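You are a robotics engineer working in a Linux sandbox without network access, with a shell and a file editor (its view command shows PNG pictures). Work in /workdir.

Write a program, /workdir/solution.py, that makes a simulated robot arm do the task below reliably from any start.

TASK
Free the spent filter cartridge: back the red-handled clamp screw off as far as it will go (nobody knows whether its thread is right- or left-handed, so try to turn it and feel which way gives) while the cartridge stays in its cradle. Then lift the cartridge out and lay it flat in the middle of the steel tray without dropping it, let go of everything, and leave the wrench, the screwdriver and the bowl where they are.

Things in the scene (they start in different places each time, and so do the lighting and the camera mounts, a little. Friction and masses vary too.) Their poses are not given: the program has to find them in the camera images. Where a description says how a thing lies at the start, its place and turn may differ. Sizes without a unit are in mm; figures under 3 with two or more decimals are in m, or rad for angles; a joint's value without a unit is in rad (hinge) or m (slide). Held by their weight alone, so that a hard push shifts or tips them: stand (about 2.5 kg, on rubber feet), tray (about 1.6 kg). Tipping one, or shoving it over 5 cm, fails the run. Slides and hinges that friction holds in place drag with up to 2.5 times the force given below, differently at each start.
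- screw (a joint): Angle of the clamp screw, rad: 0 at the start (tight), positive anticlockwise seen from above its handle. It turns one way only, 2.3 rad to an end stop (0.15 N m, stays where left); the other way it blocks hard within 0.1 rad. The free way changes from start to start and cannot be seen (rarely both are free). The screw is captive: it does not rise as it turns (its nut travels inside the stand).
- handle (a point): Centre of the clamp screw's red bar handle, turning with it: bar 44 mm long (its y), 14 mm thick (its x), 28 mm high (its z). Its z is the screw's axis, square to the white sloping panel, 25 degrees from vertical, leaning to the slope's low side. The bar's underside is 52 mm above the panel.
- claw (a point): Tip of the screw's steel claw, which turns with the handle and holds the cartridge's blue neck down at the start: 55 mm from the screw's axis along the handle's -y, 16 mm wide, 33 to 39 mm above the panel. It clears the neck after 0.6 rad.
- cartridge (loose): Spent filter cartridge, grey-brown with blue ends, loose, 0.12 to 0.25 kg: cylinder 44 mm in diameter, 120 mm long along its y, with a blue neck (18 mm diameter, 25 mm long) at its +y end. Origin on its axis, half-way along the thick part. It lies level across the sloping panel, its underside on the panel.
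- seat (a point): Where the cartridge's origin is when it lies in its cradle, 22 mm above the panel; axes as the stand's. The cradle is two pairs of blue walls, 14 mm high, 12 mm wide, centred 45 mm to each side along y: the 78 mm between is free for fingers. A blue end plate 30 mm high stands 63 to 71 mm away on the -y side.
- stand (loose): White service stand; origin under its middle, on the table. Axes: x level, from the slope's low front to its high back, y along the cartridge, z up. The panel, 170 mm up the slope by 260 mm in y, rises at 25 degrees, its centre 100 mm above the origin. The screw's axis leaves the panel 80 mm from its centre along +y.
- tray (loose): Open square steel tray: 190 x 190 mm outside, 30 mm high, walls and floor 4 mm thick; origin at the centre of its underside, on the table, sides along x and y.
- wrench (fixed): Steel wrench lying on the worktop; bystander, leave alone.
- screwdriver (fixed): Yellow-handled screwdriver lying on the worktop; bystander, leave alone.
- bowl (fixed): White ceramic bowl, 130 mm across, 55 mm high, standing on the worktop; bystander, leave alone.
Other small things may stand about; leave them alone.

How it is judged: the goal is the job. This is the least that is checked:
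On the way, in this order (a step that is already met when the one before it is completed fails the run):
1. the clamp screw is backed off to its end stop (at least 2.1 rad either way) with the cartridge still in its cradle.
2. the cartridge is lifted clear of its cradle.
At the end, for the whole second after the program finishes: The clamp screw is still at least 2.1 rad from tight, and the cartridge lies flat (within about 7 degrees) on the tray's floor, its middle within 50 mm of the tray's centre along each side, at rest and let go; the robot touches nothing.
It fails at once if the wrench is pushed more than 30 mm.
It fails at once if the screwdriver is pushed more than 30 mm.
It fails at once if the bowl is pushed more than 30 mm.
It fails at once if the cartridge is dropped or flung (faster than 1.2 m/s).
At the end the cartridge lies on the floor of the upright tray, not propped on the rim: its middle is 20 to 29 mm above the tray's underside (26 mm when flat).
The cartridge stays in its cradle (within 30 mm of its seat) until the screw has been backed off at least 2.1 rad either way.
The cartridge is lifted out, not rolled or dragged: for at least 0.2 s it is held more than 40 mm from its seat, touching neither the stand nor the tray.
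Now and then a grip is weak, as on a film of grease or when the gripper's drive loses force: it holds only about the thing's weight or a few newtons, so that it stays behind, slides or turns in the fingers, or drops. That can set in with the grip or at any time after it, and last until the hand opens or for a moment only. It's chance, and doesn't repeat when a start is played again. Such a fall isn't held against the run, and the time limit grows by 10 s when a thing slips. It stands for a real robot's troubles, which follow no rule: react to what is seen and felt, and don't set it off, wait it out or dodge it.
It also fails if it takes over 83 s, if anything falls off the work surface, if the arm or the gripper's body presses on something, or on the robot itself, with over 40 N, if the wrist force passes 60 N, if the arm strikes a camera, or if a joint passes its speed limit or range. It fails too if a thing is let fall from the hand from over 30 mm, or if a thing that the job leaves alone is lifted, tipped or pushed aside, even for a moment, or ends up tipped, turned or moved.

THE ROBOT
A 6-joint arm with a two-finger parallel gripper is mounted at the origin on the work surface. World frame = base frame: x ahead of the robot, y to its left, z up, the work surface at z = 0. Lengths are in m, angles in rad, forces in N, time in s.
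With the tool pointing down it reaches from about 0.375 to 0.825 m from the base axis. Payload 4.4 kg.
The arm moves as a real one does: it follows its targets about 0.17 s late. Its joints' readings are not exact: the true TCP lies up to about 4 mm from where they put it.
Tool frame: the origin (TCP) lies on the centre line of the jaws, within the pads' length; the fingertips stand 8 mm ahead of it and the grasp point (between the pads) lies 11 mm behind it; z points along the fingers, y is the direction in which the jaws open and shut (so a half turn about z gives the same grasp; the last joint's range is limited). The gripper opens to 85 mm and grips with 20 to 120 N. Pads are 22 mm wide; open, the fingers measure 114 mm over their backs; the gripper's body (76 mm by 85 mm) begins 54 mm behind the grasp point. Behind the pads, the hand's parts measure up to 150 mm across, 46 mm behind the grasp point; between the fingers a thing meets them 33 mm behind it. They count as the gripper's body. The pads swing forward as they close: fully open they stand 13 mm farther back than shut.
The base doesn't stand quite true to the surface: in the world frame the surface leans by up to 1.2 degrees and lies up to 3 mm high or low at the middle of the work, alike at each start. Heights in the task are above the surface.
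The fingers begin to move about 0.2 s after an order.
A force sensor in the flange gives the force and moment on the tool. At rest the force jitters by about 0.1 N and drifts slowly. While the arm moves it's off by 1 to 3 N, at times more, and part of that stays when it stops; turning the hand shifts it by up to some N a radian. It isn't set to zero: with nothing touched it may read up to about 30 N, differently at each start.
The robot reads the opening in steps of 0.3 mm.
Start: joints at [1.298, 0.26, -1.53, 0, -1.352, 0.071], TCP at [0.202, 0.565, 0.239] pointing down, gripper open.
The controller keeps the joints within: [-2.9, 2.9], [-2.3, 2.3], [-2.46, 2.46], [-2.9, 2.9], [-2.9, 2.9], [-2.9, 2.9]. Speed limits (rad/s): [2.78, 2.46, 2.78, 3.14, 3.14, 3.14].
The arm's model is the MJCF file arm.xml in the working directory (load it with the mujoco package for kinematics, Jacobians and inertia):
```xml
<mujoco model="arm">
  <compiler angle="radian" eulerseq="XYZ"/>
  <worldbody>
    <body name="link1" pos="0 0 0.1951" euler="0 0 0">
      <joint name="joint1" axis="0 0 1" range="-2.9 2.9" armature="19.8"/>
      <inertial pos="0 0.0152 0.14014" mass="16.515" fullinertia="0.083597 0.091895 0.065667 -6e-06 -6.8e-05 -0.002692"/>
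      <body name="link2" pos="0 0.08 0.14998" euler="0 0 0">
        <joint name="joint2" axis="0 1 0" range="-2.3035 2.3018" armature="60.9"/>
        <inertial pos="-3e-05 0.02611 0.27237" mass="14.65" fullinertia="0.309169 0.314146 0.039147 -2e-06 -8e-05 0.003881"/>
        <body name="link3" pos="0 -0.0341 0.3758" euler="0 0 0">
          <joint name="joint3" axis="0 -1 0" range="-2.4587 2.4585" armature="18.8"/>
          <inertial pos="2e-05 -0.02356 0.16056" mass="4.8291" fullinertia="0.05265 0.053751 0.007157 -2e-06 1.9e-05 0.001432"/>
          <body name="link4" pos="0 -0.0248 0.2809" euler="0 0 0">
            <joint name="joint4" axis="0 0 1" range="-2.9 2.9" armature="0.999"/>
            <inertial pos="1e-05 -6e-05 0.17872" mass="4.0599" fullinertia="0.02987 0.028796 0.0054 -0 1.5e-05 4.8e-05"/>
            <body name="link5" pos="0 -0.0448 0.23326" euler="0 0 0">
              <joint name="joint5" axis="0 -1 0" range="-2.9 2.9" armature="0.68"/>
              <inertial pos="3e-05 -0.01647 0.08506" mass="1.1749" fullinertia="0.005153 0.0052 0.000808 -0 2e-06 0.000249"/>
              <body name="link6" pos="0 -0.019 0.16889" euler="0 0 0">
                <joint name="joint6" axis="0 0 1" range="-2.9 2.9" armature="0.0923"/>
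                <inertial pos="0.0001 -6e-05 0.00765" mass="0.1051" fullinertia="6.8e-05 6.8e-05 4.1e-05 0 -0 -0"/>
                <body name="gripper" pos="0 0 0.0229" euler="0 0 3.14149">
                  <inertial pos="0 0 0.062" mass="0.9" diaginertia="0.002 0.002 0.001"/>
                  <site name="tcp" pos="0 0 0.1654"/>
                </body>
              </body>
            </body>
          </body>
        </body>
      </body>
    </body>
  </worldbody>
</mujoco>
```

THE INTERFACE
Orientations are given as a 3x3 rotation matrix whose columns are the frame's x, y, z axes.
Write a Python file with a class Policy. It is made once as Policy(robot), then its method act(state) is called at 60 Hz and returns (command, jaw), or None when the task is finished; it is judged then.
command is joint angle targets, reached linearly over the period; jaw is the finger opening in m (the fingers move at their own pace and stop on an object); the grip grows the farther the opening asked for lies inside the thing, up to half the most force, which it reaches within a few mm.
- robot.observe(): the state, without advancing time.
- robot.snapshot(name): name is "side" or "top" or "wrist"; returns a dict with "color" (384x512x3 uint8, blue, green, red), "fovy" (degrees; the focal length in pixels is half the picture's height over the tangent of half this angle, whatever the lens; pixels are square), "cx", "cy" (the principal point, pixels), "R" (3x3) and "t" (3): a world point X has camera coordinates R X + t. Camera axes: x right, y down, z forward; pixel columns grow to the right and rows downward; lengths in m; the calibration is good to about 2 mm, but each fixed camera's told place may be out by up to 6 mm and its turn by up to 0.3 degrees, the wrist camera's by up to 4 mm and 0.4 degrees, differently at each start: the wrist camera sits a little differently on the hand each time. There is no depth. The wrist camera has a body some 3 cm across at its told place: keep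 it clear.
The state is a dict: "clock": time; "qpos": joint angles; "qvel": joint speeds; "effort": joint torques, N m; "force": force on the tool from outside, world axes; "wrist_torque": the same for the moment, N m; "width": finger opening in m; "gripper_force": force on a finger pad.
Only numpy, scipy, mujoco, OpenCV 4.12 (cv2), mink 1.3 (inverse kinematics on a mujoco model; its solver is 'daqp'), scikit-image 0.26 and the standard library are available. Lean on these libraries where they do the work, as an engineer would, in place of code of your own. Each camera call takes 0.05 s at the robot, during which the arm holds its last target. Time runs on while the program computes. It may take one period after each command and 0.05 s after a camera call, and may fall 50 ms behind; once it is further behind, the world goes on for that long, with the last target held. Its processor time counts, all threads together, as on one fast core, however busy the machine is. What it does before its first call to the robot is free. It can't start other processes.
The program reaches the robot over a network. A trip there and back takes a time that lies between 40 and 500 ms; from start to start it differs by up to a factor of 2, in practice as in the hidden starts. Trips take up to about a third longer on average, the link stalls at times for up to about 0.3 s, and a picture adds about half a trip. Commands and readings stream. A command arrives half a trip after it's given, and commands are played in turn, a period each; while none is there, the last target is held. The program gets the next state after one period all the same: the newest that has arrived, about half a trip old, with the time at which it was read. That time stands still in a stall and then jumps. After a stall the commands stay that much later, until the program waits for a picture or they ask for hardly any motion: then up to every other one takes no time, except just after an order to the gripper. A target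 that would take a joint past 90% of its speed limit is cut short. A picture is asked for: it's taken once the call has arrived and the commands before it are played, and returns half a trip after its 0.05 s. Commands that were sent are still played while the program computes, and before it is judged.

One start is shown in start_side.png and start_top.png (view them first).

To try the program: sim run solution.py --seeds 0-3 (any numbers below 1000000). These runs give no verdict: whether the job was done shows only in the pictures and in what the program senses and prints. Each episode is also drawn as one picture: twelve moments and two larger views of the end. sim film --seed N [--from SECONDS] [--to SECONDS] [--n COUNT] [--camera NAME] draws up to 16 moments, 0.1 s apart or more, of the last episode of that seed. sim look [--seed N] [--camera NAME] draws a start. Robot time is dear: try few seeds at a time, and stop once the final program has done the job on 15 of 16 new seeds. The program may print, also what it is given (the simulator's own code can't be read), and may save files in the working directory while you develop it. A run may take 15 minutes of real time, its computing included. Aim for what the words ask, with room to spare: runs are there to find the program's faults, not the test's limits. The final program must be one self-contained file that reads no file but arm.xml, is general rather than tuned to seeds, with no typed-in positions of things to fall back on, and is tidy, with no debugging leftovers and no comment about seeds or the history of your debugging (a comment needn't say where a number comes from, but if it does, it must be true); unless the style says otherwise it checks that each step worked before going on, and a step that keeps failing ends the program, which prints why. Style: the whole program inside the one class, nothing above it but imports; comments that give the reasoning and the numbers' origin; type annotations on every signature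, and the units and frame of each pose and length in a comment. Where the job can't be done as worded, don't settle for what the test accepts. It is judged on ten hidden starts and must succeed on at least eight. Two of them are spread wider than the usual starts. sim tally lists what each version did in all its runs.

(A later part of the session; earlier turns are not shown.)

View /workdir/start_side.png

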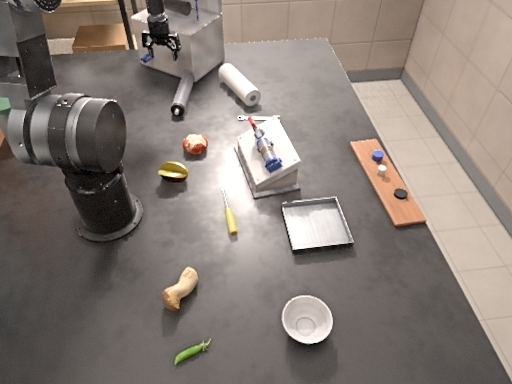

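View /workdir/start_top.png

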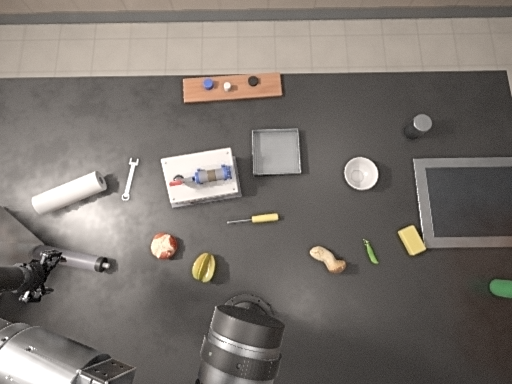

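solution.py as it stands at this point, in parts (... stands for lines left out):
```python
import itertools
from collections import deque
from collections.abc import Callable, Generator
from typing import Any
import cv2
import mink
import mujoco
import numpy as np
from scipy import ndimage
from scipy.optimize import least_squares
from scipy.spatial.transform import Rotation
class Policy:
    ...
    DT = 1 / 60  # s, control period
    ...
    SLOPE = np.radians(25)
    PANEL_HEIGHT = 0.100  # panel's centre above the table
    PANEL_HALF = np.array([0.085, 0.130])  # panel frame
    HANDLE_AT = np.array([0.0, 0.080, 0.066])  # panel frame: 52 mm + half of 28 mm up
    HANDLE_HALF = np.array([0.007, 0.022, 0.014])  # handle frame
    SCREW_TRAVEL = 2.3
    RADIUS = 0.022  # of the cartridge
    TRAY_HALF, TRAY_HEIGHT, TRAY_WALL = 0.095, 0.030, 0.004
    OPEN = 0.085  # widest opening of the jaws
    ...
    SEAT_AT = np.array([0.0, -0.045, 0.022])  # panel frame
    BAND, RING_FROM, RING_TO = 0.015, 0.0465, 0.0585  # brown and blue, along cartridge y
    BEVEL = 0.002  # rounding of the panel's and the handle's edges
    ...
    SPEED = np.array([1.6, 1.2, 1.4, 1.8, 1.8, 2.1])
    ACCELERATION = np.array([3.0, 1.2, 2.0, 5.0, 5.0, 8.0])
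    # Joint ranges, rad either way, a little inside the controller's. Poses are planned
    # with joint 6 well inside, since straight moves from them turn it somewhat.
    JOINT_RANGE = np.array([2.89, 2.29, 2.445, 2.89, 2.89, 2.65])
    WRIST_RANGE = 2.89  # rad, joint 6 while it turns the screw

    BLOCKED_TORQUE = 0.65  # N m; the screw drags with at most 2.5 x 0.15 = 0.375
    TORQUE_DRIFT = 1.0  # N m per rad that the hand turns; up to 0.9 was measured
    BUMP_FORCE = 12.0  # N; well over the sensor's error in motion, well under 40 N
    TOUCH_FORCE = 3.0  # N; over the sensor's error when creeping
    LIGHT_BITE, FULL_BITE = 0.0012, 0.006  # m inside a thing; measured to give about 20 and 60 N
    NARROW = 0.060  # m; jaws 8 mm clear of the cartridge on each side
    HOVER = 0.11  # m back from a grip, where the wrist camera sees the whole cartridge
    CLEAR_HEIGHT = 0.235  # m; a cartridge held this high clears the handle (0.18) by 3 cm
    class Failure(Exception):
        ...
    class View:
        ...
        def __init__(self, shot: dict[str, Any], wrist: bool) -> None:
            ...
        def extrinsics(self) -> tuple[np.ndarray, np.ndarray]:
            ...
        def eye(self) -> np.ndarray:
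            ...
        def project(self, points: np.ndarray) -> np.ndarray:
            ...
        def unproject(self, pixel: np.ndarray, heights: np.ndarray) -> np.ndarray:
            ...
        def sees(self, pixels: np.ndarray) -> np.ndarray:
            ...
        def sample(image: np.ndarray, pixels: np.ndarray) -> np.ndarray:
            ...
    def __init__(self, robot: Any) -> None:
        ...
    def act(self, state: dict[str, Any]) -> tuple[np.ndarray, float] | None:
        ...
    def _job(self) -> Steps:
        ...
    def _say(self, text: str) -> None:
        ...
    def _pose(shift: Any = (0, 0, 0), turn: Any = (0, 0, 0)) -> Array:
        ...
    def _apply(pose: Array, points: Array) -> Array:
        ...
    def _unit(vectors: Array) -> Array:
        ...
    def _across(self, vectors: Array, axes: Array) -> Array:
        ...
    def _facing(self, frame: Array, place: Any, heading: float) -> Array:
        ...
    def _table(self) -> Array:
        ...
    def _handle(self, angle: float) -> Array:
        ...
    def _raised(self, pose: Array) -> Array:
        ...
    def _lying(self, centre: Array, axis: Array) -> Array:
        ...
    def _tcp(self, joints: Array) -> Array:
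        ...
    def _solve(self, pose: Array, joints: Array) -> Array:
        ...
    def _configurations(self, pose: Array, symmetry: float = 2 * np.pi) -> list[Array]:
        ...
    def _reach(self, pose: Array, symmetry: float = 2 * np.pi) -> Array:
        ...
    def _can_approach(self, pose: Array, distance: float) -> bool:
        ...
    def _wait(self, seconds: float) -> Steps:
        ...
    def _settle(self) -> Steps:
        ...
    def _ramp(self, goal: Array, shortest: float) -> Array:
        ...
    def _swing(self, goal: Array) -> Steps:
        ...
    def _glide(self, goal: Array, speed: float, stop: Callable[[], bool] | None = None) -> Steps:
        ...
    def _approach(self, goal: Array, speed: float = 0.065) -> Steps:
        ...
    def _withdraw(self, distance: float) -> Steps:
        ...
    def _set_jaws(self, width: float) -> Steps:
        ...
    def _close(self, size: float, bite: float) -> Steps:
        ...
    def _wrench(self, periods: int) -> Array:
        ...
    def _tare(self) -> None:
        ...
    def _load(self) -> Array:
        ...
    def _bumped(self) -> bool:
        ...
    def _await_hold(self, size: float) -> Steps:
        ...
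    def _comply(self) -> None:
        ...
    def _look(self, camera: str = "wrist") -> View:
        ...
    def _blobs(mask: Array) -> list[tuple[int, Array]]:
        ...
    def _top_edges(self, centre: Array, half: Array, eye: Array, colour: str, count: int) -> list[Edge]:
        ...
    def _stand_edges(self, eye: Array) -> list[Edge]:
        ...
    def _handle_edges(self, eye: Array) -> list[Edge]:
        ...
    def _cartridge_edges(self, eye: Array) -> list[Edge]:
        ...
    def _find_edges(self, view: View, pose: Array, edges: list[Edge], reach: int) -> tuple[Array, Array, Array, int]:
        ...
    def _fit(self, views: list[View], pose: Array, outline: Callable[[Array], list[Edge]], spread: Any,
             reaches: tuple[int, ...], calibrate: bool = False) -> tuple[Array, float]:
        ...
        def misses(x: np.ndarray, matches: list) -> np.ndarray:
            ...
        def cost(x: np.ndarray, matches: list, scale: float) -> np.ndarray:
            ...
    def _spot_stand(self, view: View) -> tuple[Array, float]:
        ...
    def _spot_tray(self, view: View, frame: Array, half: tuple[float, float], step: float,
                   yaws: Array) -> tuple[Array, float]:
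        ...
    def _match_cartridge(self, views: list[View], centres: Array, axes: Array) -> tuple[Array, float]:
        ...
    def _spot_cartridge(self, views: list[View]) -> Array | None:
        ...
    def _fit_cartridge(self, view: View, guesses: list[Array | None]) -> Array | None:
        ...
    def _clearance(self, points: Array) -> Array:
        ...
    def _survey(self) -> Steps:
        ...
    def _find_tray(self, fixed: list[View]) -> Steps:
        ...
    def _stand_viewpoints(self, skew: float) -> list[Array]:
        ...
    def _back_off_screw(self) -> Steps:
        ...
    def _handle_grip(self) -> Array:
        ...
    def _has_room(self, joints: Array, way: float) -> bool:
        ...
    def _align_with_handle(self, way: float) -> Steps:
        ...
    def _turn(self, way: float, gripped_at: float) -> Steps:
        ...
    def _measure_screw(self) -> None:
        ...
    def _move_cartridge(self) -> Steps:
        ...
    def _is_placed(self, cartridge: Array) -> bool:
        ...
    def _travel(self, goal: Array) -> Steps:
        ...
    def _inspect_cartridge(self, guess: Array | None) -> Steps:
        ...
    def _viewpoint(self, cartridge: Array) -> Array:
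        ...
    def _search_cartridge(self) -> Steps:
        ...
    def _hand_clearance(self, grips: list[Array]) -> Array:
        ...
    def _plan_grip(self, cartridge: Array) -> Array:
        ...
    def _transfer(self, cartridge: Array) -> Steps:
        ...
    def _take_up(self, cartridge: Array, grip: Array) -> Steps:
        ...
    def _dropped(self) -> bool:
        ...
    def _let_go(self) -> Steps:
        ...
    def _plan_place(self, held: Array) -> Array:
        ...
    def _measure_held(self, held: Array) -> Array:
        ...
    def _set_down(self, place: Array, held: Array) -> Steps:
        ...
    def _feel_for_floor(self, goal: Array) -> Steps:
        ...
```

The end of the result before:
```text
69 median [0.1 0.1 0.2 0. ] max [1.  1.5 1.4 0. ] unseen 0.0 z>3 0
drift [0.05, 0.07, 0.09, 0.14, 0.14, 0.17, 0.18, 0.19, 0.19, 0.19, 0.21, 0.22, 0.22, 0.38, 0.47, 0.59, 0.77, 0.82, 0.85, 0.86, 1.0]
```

```bash
cd /workdir; sed -i 's/TORQUE_DRIFT = 1.0  # N m per rad that the hand turns; up to 0.9 was measured/TORQUE_DRIFT = 1.2  # N m per rad that the hand turns; up to 1.0 was measured/' solution.py; md5sum solution.py; sim run solution.py --seeds 2000-2007
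```

```text
032bcf02c2635930824ca0095c820db9  solution.py
seed 2000: ran (41.4 s, 0.68 s of it while the program computed)
  peaks (forces smoothed over 0.04 s; joint_speed as a share of its limit): {'wrist_N': 26.24, 'joint_speed': 0.66}
  printed:
      8.1 s  stand at [ 0.627 -0.154 -0.   ], tray at [0.624 0.174 0.004]
     20.1 s  screw at +2.30 rad, blocked
     39.9 s  done: the screw is at its end stop and the cartridge lies in the tray
seed 2001: ran (42.98 s, 0.91 s of it while the program computed)
  peaks (forces smoothed over 0.04 s; joint_speed as a share of its limit): {'wrist_N': 29.51, 'joint_speed': 0.66}
  printed:
      8.6 s  stand at [ 0.65  -0.243 -0.002], tray at [0.628 0.224 0.006]
     20.9 s  screw at +2.31 rad, blocked
     41.5 s  done: the screw is at its end stop and the cartridge lies in the tray
seed 2002: ran (50.14 s, 0.72 s of it while the program computed)
  peaks (forces smoothed over 0.04 s; joint_speed as a share of its limit): {'wrist_N': 19.56, 'joint_speed': 0.66}
  printed:
      8.3 s  stand at [ 0.623 -0.142 -0.001], tray at [0.553 0.141 0.003]
     15.6 s  screw at -0.09 rad, blocked
     28.1 s  screw at +2.30 rad, blocked
     48.7 s  done: the screw is at its end stop and the cartridge lies in the tray
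seed 2003: ran (43.23 s, 0.84 s of it while the program computed)
  peaks (forces smoothed over 0.04 s; joint_speed as a share of its limit): {'wrist_N': 24.74, 'joint_speed': 0.66}
  printed:
      8.4 s  stand at [ 0.583 -0.303 -0.005], tray at [0.533 0.277 0.004]
     20.3 s  screw at +2.30 rad, blocked
     41.8 s  done: the screw is at its end stop and the cartridge lies in the tray
seed 2004: ran (42.05 s, 0.69 s of it while the program computed)
  peaks (forces smoothed over 0.04 s; joint_speed as a share of its limit): {'wrist_N': 22.2, 'joint_speed': 0.66}
  printed:
      8.3 s  stand at [ 0.624 -0.293 -0.005], tray at [0.575 0.147 0.002]
     19.8 s  screw at +2.30 rad, blocked
     40.6 s  done: the screw is at its end stop and the cartridge lies in the tray
seed 2005: ran (50.61 s, 0.54 s of it while the program computed)
  peaks (forces smoothed over 0.04 s; joint_speed as a share of its limit): {'wrist_N': 23.26, 'joint_speed': 0.66}
  printed:
      8.4 s  stand at [0.659 0.254 0.004], tray at [ 0.484 -0.257 -0.001]
     15.5 s  screw at +0.07 rad, blocked
     28.1 s  screw at -2.30 rad, blocked
     49.1 s  done: the screw is at its end stop and the cartridge lies in the tray
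seed 2006: ran (42.27 s, 0.72 s of it while the program computed)
  peaks (forces smoothed over 0.04 s; joint_speed as a share of its limit): {'wrist_N': 15.32, 'joint_speed': 0.66}
  printed:
      9.2 s  stand at [0.64  0.199 0.004], tray at [ 0.678 -0.218 -0.002]
     21.1 s  screw at -2.30 rad, blocked
     40.8 s  done: the screw is at its end stop and the cartridge lies in the tray
seed 2007: ran (42.15 s, 0.83 s of it while the program computed)
  peaks (forces smoothed over 0.04 s; joint_speed as a share of its limit): {'wrist_N': 14.49, 'joint_speed': 0.66}
  printed:
      8.3 s  stand at [ 0.652 -0.168 -0.002], tray at [0.673 0.1   0.003]
     20.6 s  screw at -2.30 rad, blocked
     40.7 s  done: the screw is at its end stop and the cartridge lies in the tray
seed 2000 drawn, picture: /workdir/pics/film_39_2000.png
seed 2001 drawn, picture: /workdir/pics/film_39_2001.png
seed 2002 drawn, picture: /workdir/pics/film_39_2002.png
seed 2003 drawn, picture: /workdir/pics/film_39_2003.png
seed 2004 drawn, picture: /workdir/pics/film_39_2004.png
seed 2005 drawn, picture: /workdir/pics/film_39_2005.png
seed 2006 drawn, picture: /workdir/pics/film_39_2006.png
seed 2007 drawn, picture: /workdir/pics/film_39_2007.png
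8 run
```

```bash
cd /workdir; sim run solution.py --seeds 2008-2015 | grep -v drawn; python -c "
import cv2,glob,numpy as np
fs=[sorted(glob.glob(f'pics/film_*_{s}.png'))[-1] for s in range(2000,2016)]
ims=[cv2.resize(cv2.imread(f)[675:],(660,248),interpolation=cv2.INTER_AREA) for f in fs]
for im,s in zip(ims,range(2000,2016)): cv2.putText(im,str(s),(4,34),0,.6,(0,255,0),2)
ims+=[ims[0]*0]*2
cv2.imwrite('m.png',np.vstack([np.hstack(ims[i:i+3]) for i in range(0,18,3)]))"
```

View /workdir/m.png

```text
seed 2008: ran (49.28 s, 0.73 s of it while the program computed)
  peaks (forces smoothed over 0.04 s; joint_speed as a share of its limit): {'wrist_N': 19.48, 'joint_speed': 0.66}
  printed:
      7.9 s  stand at [ 0.606 -0.037  0.002], tray at [0.558 0.275 0.006]
     15.3 s  screw at -0.09 rad, blocked
     27.9 s  screw at +2.30 rad, blocked
     47.9 s  done: the screw is at its end stop and the cartridge lies in the tray
seed 2009: ran (42.78 s, 0.79 s of it while the program computed)
  peaks (forces smoothed over 0.04 s; joint_speed as a share of its limit): {'wrist_N': 23.33, 'joint_speed': 0.65}
  printed:
      9.2 s  stand at [0.561 0.285 0.004], tray at [ 0.506 -0.072 -0.   ]
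     21.1 s  screw at -2.30 rad, blocked
     41.3 s  done: the screw is at its end stop and the cartridge lies in the tray
seed 2010: ran (47.54 s, 0.47 s of it while the program computed)
  peaks (forces smoothed over 0.04 s; joint_speed as a share of its limit): {'wrist_N': 14.8, 'joint_speed': 0.66}
  printed:
      9.5 s  stand at [0.582 0.047 0.002], tray at [ 0.501 -0.268 -0.003]
     23.9 s  screw at +2.31 rad, blocked
     46.1 s  done: the screw is at its end stop and the cartridge lies in the tray
seed 2011: ran (47.65 s, 0.5 s of it while the program computed)
  peaks (forces smoothed over 0.04 s; joint_speed as a share of its limit): {'wrist_N': 29.75, 'joint_speed': 0.66}
  printed:
      7.8 s  stand at [ 0.686 -0.186 -0.002], tray at [0.55  0.163 0.001]
     14.8 s  screw at +0.10 rad, blocked
     27.5 s  screw at -2.30 rad, blocked
     46.2 s  done: the screw is at its end stop and the cartridge lies in the tray
seed 2012: ran (50.63 s, 0.28 s of it while the program computed)
  peaks (forces smoothed over 0.04 s; joint_speed as a share of its limit): {'wrist_N': 20.01, 'joint_speed': 0.66}
  printed:
      8.7 s  stand at [0.48  0.026 0.002], tray at [ 0.669 -0.233 -0.   ]
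     16.1 s  screw at -0.08 rad, blocked
     28.4 s  screw at +2.30 rad, blocked
     49.2 s  done: the screw is at its end stop and the cartridge lies in the tray
seed 2013: ran (43.26 s, 0.23 s of it while the program computed)
  peaks (forces smoothed over 0.04 s; joint_speed as a share of its limit): {'wrist_N': 28.67, 'joint_speed': 0.66}
  printed:
      8.5 s  stand at [ 0.558 -0.249 -0.003], tray at [0.593 0.16  0.003]
     20.4 s  screw at +2.30 rad, blocked
     41.8 s  done: the screw is at its end stop and the cartridge lies in the tray
seed 2014: ran (42.23 s, 0.61 s of it while the program computed)
  peaks (forces smoothed over 0.04 s; joint_speed as a share of its limit): {'wrist_N': 21.88, 'joint_speed': 0.66}
  printed:
      8.3 s  stand at [0.678 0.209 0.001], tray at [ 0.588 -0.163 -0.004]
     20.2 s  screw at +2.30 rad, blocked
     40.8 s  done: the screw is at its end stop and the cartridge lies in the tray
seed 2015: ran (43.74 s, 0.66 s of it while the program computed)
  peaks (forces smoothed over 0.04 s; joint_speed as a share of its limit): {'wrist_N': 20.11, 'joint_speed': 0.66}
  printed:
      8.9 s  stand at [ 0.629 -0.171  0.   ], tray at [0.626 0.226 0.007]
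     20.7 s  screw at +2.30 rad, blocked
     42.2 s  done: the screw is at its end stop and the cartridge lies in the tray
8 run
```

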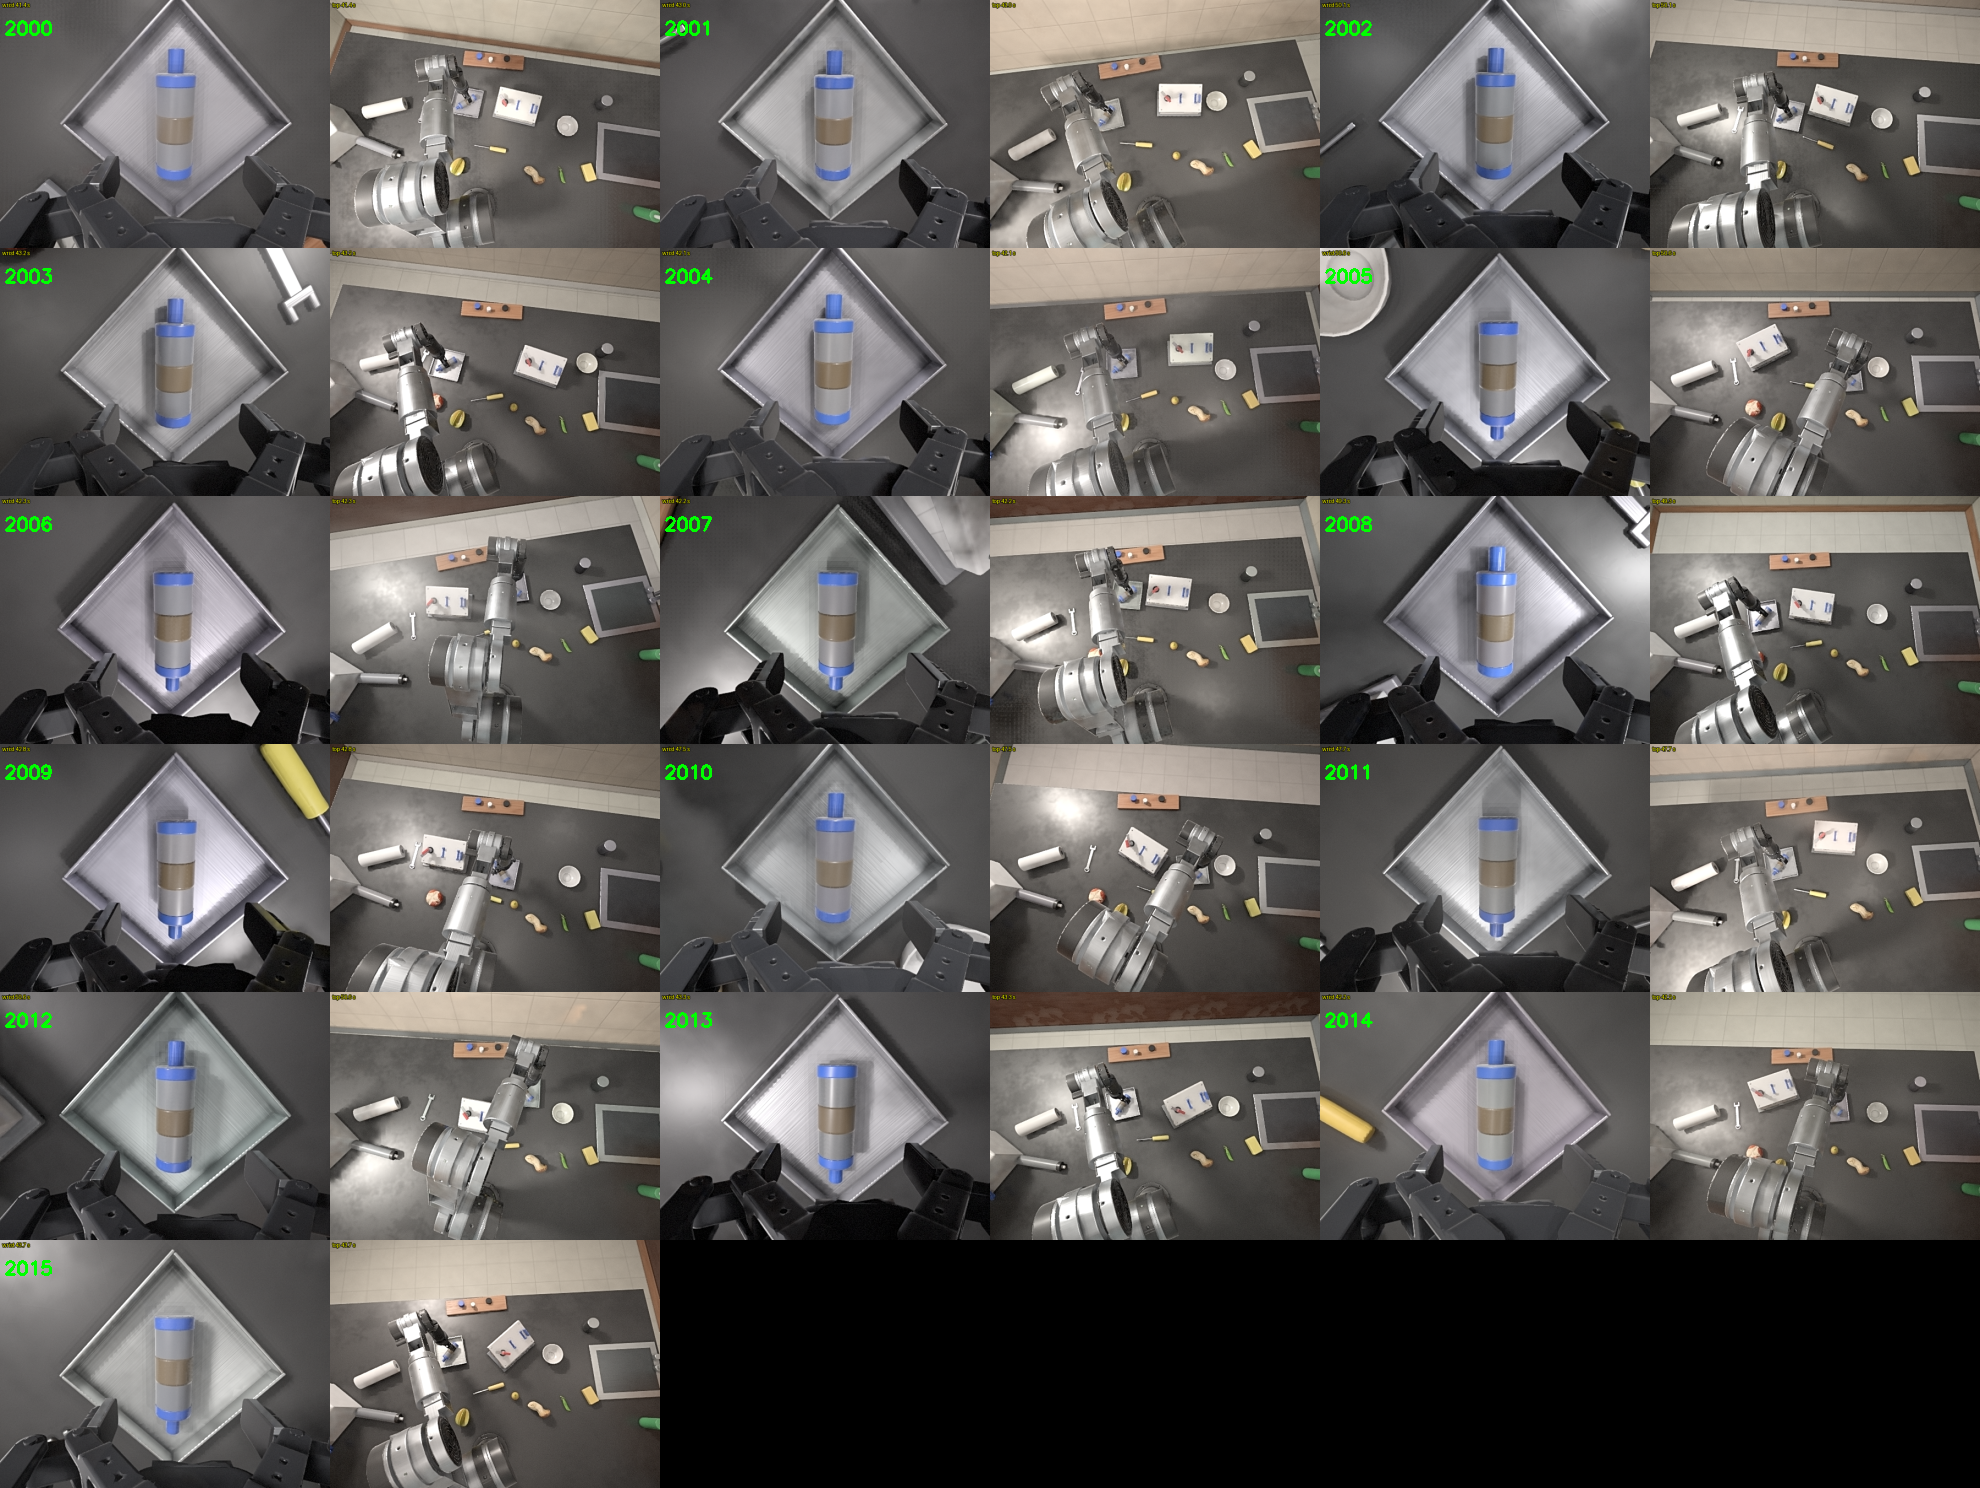

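```bash
cd /workdir; md5sum solution.py; sim tally; rm -rf a.png b.png m.png m2.png __pycache__; grep -n -i -E "seed|debug|pickle|open\(" solution.py
```

```text
032bcf02c2635930824ca0095c820db9  solution.py
versions 1-7: 16 runs
version 8, dev/run.py: 1 runs, on seeds 11; peak wrist force 40 N, highest fall 158 mm, largest shift of a thing to be left alone 0 mm
version 9, dev/run.py: 1 runs, on seeds 10; peak wrist force 4 N, highest fall 0 mm, largest shift of a thing to be left alone 0 mm
version 10, dev/run.py: 3 runs, on seeds 5,10-11; peak wrist force 27 N, highest fall 0 mm, largest shift of a thing to be left alone 0 mm
version 11, dev/run.py: 1 runs, on seeds 12; peak wrist force 34 N, highest fall 71 mm, largest shift of a thing to be left alone 0 mm
version 12, dev/run.py: 1 runs, on seeds 13; peak wrist force 30 N, highest fall 160 mm, largest shift of a thing to be left alone 0 mm
version 13, dev/run.py: 1 runs, on seeds 14; peak wrist force 23 N, highest fall 154 mm, largest shift of a thing to be left alone 0 mm
version 14, dev/run.py: 1 runs, on seeds 15; peak wrist force 38 N, highest fall 58 mm, largest shift of a thing to be left alone 32 mm
version 15, dev/run.py: 3 runs, on seeds 100,119,126; peak wrist force 25 N, highest fall 0 mm, largest shift of a thing to be left alone 0 mm
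version 16, dev/run.py: 1 runs, on seeds 16; peak wrist force 32 N, highest fall 0 mm, largest shift of a thing to be left alone 0 mm
version 17, dev/run.py: 1 runs, on seeds 16; peak wrist force 61 N, highest fall 47 mm, largest shift of a thing to be left alone 0 mm
version 18, dev/run.py: 1 runs, on seeds 16; peak wrist force 27 N, highest fall 55 mm, largest shift of a thing to be left alone 0 mm
version 19, solution.py as it stands: 16 runs, on seeds 2000-2015; peak wrist force 30 N, highest fall 0 mm, largest shift of a thing to be left alone 0 mm
```

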